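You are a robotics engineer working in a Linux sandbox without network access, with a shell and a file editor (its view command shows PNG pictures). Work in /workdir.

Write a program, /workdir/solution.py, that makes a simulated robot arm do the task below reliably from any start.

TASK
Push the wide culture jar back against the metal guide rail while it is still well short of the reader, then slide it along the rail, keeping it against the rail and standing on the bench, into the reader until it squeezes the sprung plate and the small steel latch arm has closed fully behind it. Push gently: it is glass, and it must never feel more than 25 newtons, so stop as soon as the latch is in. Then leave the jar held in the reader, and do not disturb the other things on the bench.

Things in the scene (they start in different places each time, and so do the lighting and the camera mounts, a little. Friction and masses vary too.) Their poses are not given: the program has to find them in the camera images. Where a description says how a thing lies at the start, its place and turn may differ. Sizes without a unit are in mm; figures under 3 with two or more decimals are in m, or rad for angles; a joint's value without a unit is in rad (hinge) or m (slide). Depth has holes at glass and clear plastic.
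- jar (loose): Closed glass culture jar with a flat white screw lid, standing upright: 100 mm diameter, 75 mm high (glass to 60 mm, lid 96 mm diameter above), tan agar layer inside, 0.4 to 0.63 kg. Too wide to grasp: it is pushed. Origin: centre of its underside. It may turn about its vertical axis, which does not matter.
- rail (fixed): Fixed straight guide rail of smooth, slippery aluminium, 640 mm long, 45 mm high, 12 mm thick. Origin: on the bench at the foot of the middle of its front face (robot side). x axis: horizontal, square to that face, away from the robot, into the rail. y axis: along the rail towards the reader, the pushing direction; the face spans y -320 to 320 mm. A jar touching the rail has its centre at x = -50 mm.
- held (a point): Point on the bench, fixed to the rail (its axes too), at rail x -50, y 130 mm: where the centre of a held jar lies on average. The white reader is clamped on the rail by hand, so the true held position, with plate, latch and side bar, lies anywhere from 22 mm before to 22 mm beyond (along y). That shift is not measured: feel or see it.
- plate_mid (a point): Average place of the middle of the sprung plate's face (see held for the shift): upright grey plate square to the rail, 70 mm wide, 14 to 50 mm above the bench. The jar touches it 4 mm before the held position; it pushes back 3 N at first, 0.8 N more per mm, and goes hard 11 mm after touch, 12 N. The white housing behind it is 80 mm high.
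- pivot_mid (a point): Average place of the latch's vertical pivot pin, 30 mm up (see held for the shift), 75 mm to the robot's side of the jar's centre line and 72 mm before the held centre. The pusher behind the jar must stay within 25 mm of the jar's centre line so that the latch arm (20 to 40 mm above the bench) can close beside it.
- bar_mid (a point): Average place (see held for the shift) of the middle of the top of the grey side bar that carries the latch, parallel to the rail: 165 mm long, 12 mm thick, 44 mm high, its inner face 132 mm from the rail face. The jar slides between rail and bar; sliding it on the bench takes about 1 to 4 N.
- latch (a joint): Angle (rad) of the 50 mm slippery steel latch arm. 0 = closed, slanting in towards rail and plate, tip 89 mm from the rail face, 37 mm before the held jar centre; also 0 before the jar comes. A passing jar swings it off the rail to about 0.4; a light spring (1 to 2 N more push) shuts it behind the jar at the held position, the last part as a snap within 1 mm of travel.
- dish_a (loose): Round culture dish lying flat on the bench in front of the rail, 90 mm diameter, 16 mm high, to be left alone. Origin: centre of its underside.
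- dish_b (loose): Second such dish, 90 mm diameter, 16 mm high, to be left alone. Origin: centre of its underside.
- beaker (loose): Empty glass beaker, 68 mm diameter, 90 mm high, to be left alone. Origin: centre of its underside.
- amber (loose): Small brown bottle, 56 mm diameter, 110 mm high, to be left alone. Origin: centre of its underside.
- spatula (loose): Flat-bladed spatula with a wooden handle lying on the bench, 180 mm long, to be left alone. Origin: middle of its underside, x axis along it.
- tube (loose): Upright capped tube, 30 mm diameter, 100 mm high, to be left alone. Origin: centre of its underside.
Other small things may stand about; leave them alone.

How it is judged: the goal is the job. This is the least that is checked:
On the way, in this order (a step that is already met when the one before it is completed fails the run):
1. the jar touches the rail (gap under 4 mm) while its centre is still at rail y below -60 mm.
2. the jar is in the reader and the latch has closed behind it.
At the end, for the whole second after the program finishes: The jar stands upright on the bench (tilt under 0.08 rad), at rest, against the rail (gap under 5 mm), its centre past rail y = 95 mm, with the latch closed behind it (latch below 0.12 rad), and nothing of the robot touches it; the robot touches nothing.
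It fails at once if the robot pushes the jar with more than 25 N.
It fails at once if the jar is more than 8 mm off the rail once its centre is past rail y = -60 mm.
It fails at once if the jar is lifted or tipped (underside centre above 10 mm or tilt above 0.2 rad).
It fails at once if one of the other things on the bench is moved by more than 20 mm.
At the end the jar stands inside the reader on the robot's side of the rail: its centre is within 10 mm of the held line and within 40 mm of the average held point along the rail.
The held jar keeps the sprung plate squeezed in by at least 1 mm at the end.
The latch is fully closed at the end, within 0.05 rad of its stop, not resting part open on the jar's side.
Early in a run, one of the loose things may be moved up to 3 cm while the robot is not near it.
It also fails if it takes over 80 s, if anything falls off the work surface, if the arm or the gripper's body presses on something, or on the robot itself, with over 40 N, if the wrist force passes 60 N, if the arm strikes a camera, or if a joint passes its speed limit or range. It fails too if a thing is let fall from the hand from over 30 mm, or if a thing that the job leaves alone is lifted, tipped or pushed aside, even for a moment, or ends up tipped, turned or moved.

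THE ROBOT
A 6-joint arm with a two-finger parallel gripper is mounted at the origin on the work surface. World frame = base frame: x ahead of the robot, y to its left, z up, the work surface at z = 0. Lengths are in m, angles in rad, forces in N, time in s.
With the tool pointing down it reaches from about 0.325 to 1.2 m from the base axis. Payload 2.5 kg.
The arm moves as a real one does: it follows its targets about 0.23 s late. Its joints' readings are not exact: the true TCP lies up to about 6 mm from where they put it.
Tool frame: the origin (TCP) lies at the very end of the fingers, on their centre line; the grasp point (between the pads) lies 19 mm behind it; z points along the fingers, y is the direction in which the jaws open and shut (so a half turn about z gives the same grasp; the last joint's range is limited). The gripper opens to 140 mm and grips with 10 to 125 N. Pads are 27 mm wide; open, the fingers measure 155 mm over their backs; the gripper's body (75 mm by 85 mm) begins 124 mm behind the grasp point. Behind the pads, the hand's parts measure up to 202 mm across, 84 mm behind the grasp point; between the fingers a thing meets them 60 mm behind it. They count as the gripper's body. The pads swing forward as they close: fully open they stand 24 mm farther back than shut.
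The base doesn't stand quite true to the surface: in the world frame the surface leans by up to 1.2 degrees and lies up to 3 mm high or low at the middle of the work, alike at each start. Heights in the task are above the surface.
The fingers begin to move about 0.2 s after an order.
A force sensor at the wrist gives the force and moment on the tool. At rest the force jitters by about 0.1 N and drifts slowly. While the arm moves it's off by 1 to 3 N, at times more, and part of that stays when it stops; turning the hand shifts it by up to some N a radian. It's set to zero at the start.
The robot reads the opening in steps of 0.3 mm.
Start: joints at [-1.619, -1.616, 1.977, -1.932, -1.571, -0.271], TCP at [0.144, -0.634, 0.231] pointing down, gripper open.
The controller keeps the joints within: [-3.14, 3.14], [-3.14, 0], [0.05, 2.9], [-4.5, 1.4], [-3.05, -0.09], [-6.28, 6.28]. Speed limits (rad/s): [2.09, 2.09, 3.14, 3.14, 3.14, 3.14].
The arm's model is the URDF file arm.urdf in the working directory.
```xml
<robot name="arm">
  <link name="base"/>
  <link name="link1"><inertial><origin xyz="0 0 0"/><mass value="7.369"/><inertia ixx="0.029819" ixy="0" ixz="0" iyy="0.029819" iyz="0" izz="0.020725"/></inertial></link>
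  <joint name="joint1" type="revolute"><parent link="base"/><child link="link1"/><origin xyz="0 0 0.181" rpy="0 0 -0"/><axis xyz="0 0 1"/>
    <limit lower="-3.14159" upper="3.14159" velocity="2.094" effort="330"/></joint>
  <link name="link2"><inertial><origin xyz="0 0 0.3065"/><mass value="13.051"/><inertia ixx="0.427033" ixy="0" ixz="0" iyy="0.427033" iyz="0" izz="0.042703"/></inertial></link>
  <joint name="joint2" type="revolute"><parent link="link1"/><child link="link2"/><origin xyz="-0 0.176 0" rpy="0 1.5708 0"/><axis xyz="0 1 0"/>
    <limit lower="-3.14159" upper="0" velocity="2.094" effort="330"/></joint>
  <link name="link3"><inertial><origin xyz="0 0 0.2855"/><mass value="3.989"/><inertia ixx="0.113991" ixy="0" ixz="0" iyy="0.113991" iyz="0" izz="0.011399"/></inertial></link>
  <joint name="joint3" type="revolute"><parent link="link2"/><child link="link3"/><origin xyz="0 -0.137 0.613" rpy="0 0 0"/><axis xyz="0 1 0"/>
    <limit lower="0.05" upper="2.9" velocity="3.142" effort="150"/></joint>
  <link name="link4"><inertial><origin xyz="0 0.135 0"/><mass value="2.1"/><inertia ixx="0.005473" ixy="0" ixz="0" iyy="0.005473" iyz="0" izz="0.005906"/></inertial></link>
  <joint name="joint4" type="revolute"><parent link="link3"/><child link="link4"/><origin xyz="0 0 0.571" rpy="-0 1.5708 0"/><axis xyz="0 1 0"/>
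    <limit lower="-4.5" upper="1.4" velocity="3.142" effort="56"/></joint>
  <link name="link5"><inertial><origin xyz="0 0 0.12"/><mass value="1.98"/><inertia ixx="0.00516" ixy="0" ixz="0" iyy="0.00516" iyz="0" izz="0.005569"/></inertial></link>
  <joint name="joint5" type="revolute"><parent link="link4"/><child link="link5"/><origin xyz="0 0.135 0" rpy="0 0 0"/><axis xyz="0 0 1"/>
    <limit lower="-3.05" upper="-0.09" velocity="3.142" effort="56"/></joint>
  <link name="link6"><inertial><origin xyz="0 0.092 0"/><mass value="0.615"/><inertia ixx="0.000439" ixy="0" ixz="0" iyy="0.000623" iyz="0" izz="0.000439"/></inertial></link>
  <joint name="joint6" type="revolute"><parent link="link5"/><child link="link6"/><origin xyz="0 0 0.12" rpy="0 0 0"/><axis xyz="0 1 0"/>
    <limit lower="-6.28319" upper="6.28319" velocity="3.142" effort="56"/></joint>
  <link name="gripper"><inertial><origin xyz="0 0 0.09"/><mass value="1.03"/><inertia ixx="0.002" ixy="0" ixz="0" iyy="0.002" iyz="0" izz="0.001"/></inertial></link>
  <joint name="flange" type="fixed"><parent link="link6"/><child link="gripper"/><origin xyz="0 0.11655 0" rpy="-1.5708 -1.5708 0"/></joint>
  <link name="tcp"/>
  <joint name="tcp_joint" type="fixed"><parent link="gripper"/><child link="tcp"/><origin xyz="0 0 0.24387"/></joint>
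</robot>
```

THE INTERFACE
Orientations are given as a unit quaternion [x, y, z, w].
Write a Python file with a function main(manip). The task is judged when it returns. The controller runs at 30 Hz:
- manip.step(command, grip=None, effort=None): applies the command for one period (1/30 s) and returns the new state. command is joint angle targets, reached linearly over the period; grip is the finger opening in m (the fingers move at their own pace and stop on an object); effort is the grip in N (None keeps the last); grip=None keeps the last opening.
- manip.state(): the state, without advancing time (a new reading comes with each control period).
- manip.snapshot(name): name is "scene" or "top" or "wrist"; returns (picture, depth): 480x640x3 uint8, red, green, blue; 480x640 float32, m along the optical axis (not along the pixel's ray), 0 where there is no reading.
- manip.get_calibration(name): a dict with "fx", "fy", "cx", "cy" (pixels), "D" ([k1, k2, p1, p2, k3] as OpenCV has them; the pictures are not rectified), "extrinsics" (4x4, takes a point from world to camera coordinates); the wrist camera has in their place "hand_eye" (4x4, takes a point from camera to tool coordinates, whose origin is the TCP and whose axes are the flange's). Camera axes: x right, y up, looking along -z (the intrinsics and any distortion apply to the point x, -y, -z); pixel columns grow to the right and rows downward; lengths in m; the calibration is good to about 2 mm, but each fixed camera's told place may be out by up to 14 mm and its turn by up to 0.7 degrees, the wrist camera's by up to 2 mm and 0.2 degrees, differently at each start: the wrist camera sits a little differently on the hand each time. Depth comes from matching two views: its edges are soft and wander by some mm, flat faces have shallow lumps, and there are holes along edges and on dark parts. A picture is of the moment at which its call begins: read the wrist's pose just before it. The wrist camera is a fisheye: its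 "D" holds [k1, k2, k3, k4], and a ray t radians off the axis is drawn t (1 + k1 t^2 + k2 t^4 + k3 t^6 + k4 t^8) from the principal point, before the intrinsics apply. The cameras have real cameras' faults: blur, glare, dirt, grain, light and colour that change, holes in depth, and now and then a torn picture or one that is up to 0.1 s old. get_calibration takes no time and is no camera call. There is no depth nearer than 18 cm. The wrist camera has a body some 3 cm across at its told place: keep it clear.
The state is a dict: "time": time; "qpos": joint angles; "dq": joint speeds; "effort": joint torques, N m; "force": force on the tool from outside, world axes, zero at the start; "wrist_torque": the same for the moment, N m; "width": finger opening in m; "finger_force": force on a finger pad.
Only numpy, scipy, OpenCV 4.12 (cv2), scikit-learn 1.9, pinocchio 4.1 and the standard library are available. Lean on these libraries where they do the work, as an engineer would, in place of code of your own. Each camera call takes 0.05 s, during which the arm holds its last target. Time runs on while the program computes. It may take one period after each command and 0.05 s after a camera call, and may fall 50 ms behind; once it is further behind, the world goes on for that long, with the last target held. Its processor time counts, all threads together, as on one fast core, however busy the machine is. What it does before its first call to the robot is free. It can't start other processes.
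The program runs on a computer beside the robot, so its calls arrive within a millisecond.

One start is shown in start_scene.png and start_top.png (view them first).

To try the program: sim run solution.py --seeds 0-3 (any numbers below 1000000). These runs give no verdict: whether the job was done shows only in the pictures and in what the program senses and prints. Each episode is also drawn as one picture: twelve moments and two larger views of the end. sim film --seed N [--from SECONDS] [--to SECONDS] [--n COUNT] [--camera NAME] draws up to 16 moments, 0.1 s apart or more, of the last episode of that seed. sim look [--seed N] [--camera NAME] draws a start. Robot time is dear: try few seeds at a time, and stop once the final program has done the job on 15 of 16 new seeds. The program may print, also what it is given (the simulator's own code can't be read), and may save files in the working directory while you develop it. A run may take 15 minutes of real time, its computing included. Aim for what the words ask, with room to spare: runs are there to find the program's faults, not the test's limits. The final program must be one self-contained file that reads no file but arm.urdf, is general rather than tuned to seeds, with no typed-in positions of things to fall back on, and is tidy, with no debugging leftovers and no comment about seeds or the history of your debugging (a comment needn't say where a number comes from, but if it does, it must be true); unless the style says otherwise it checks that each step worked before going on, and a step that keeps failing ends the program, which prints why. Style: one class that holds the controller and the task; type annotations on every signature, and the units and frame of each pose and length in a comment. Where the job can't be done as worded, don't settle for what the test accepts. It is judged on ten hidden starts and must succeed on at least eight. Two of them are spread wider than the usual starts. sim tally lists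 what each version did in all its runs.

View /workdir/start_scene.png

View /workdir/start_top.png

```bash
cd /workdir; ls -la; sim --help; sim run --help; sim look --help; sim film --help; nproc
```

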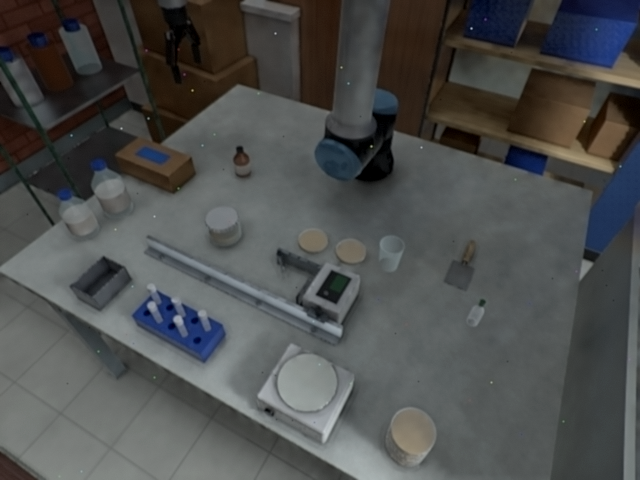

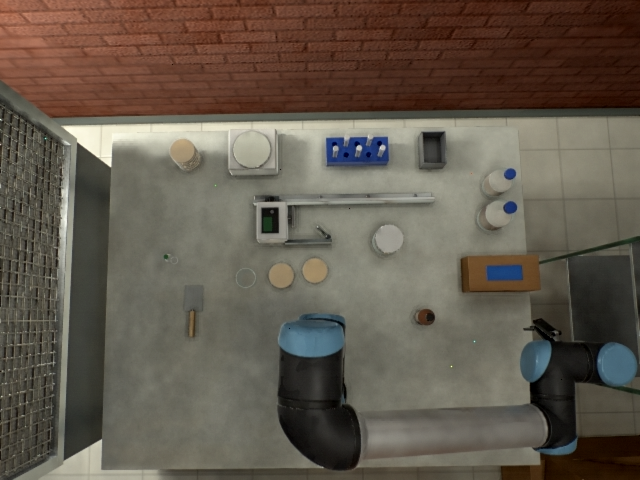

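```text
total 760
drwxr-xr-x  3 agent agent   4096 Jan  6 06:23 .
drwxr-xr-x 23 root  root    4096 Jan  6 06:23 ..
-rw-r--r--  1 agent agent   2862 Jan  1  1970 arm.urdf
drwxr-xr-x  2 agent agent   4096 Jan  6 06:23 pics
-rw-r--r--  1 agent agent 362081 Jan  1  1970 start_scene.png
-rw-r--r--  1 agent agent 397080 Jan  1  1970 start_top.png
usage: sim [-h] {run,look,film,tally} ...

positional arguments:
  {run,look,film,tally}

options:
  -h, --help            show this help message and exit
usage: sim run [-h] [--seeds SEEDS] [--film] program

positional arguments:
  program

options:
  -h, --help     show this help message and exit
  --seeds SEEDS
  --film
usage: sim look [-h] [--seed SEED] [--camera CAMERA]

options:
  -h, --help       show this help message and exit
  --seed SEED
  --camera CAMERA
usage: sim film [-h] [--seed SEED] [--from START] [--to STOP] [--n N]
                [--camera CAMERA]

options:
  -h, --help       show this help message and exit
  --seed SEED
  --from START
  --to STOP
  --n N
  --camera CAMERA
4
```

```bash
cd /workdir; for s in 1 2 3 4 5 6; do sim look --seed $s --camera top; done; sim look --seed 1 --camera wrist; ls pics; which python python3; python3 -c "import cv2,pinocchio,sklearn;print('ok')"; python3 -c "import matplotlib"
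```

```text
picture: /workdir/pics/look_1.png
picture: /workdir/pics/look_2.png
picture: /workdir/pics/look_3.png
picture: /workdir/pics/look_4.png
picture: /workdir/pics/look_5.png
picture: /workdir/pics/look_6.png
picture: /workdir/pics/look_7.png
look_1.png
look_2.png
look_3.png
look_4.png
look_5.png
look_6.png
look_7.png
/bin/python
/bin/python3
ok
Traceback (most recent call last):
  File "<string>", line 1, in <module>
    import matplotlib
ModuleNotFoundError: No module named 'matplotlib'
```

```bash
cd /workdir; python3 -c "
import cv2,numpy as np
im=[cv2.imread(f'pics/look_{i}.png') for i in range(1,7)]
print(im[0].shape)
cv2.imwrite('m.png',np.vstack([np.hstack(im[:3]),np.hstack(im[3:])]))"
```

View /workdir/m.png

View /workdir/pics/look_7.png

```text
(480, 640, 3)
```

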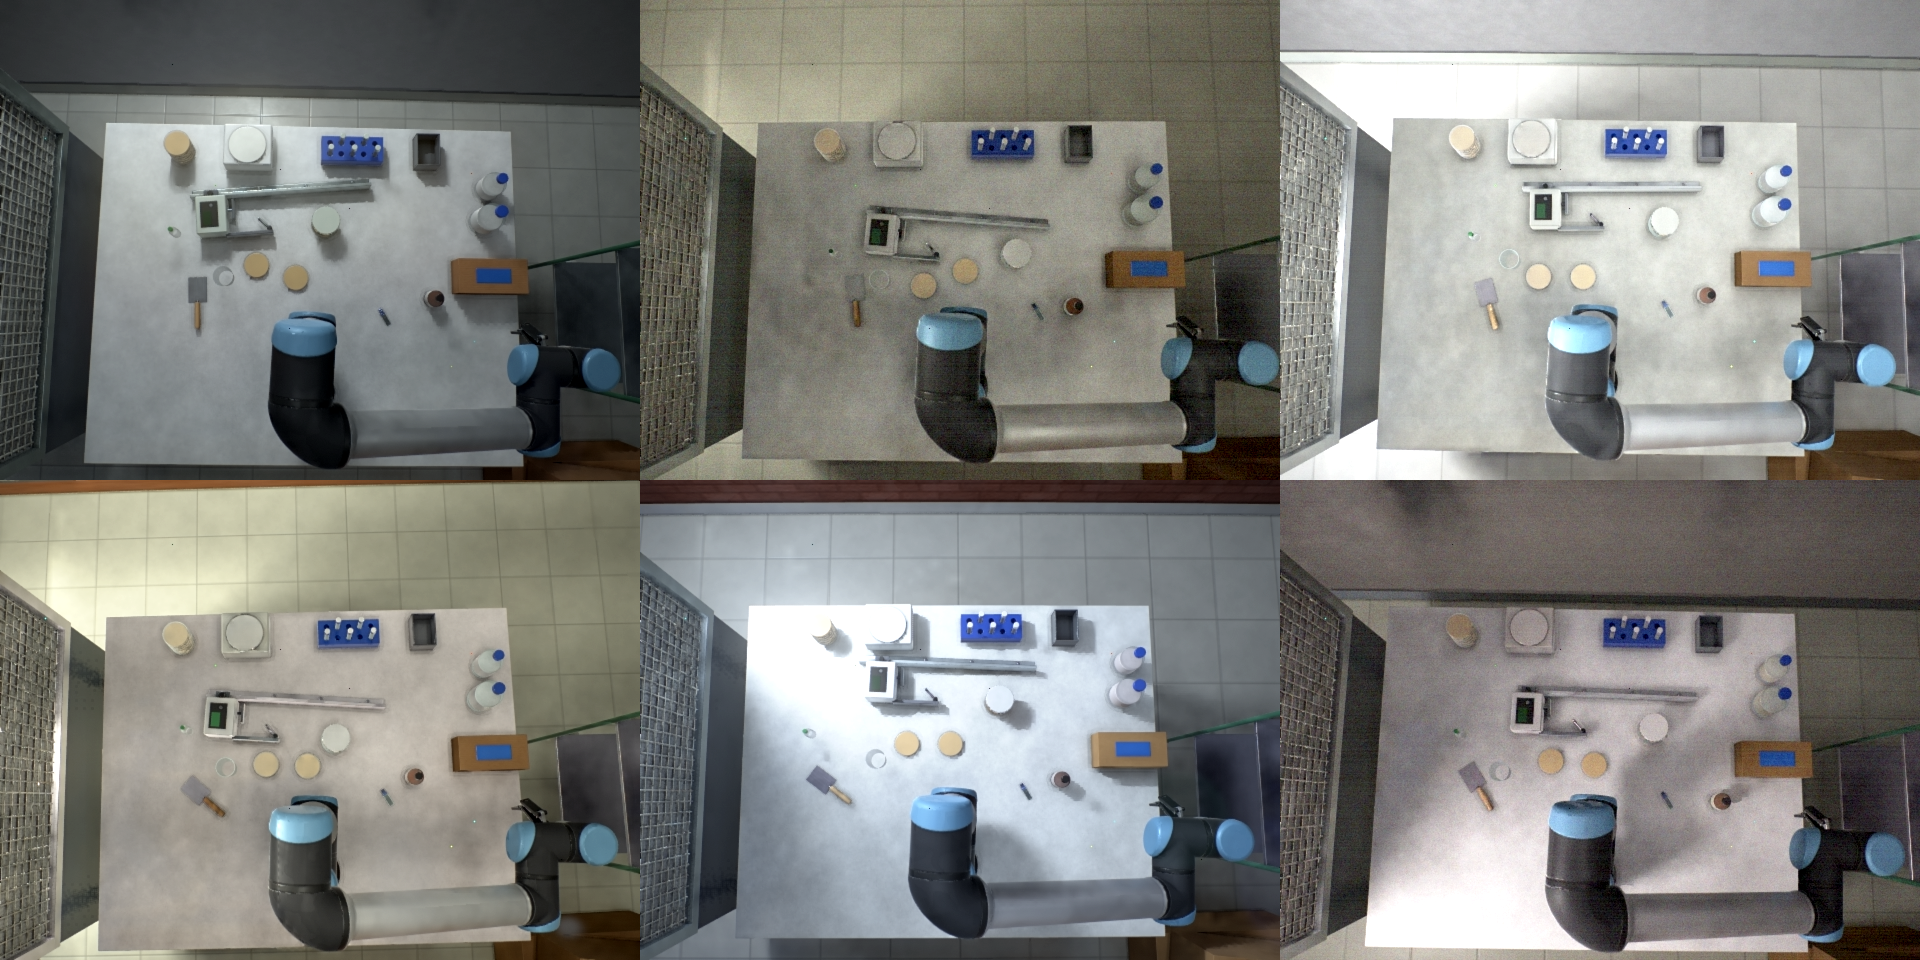

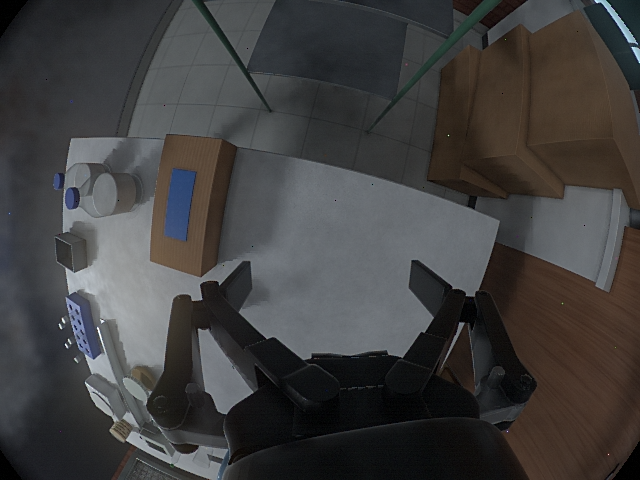

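```bash
cd /workdir; mkdir -p data; cat > cap0.py <<'E'
import numpy as np, pickle, time
def main(manip):
    d={}
    for n in ('top','scene','wrist'):
        d[n]=(manip.get_calibration(n),[manip.snapshot(n) for _ in range(3)])
        print(n,d[n][0])
    d['state']=manip.state(); print(d['state'])
    pickle.dump(d,open('data/c0.pkl','wb'))
E
sim run cap0.py --seeds 1; ls data pics
```

```text
seed 1: ran (1.75 s)
  peaks (forces smoothed over 0.04 s; joint_speed as a share of its limit): {'wrist_N': 0.03, 'joint_speed': 0.0}
  printed:
    top {'fx': 471.7, 'fy': 471.7, 'cx': 305.7, 'cy': 263.4, 'D': array([-0.0166,  0.    ,  0.    ,  0.    ,  0.    ]), 'extrinsics': array([[ 0.01458858, -0.99989   , -0.00267687,  0.02238163],
           [ 0.99381119,  0.01420494,  0.11017047, -0.4281562 ],
           [-0.11012032, -0.00426753,  0.9939091 , -1.62162971],
           [ 0.        ,  0.        ,  0.        ,  1.        ]])}
    scene {'fx': 425.88, 'fy': 425.88, 'cx': 319.5, 'cy': 239.5, 'D': array([-0.05,  0.06,  0.  ,  0.  ,  0.  ]), 'extrinsics': array([[-0.47468213,  0.88014858,  0.0039173 ,  0.19834755],
           [-0.66623529, -0.3622156 ,  0.65186685,  0.28154341],
           [ 0.57515859,  0.30681971,  0.75832332, -1.54230307],
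           [ 0.        ,  0.        ,  0.        ,  1.        ]])}
    wrist {'fx': 248.5, 'fy': 248.508, 'cx': 316.248, 'cy': 242.58800000000002, 'D': array([-0.02451, -0.00063,  0.00284, -0.00151]), 'hand_eye': array([[ 3.47231633e-05,  9.76140082e-01,  2.17141750e-01,
             7.14669758e-02],
           [ 9.99999985e-01, -7.11677167e-05,  1.60017583e-04,
            -1.53018877e-02],
           [ 1.71653059e-04,  2.17141742e-01, -9.76140069e-01,
            -2.23779218e-01],
           [ 0.00000000e+00,  0.00000000e+00,  0.00000000e+00,
             1.00000000e+00]])}
    {'time': 0.45, 'qpos': array([-1.61901813, -1.61631317,  1.97739767, -1.93191506, -1.57079241,
           -0.2710235 ]), 'dq': array([-0.00062929,  0.00134878,  0.0014305 ,  0.00094601, -0.00071094,
            0.00057615]), 'effort': array([-2.29936792e-01, -3.95873168e+01, -4.47696603e+01, -4.29607255e+00,
           -3.67771019e-03, -1.16702911e-02]), 'force': array([-0.00599107, -0.01322717,  0.14736079]), 'wrist_torque': array([ 0.00039467, -0.00199944, -0.00111266]), 'finger_force': 0.0, 'width': 0.139916}
1 run
data:
c0.pkl

pics:
look_1.png
look_2.png
look_3.png
look_4.png
look_5.png
look_6.png
look_7.png
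```

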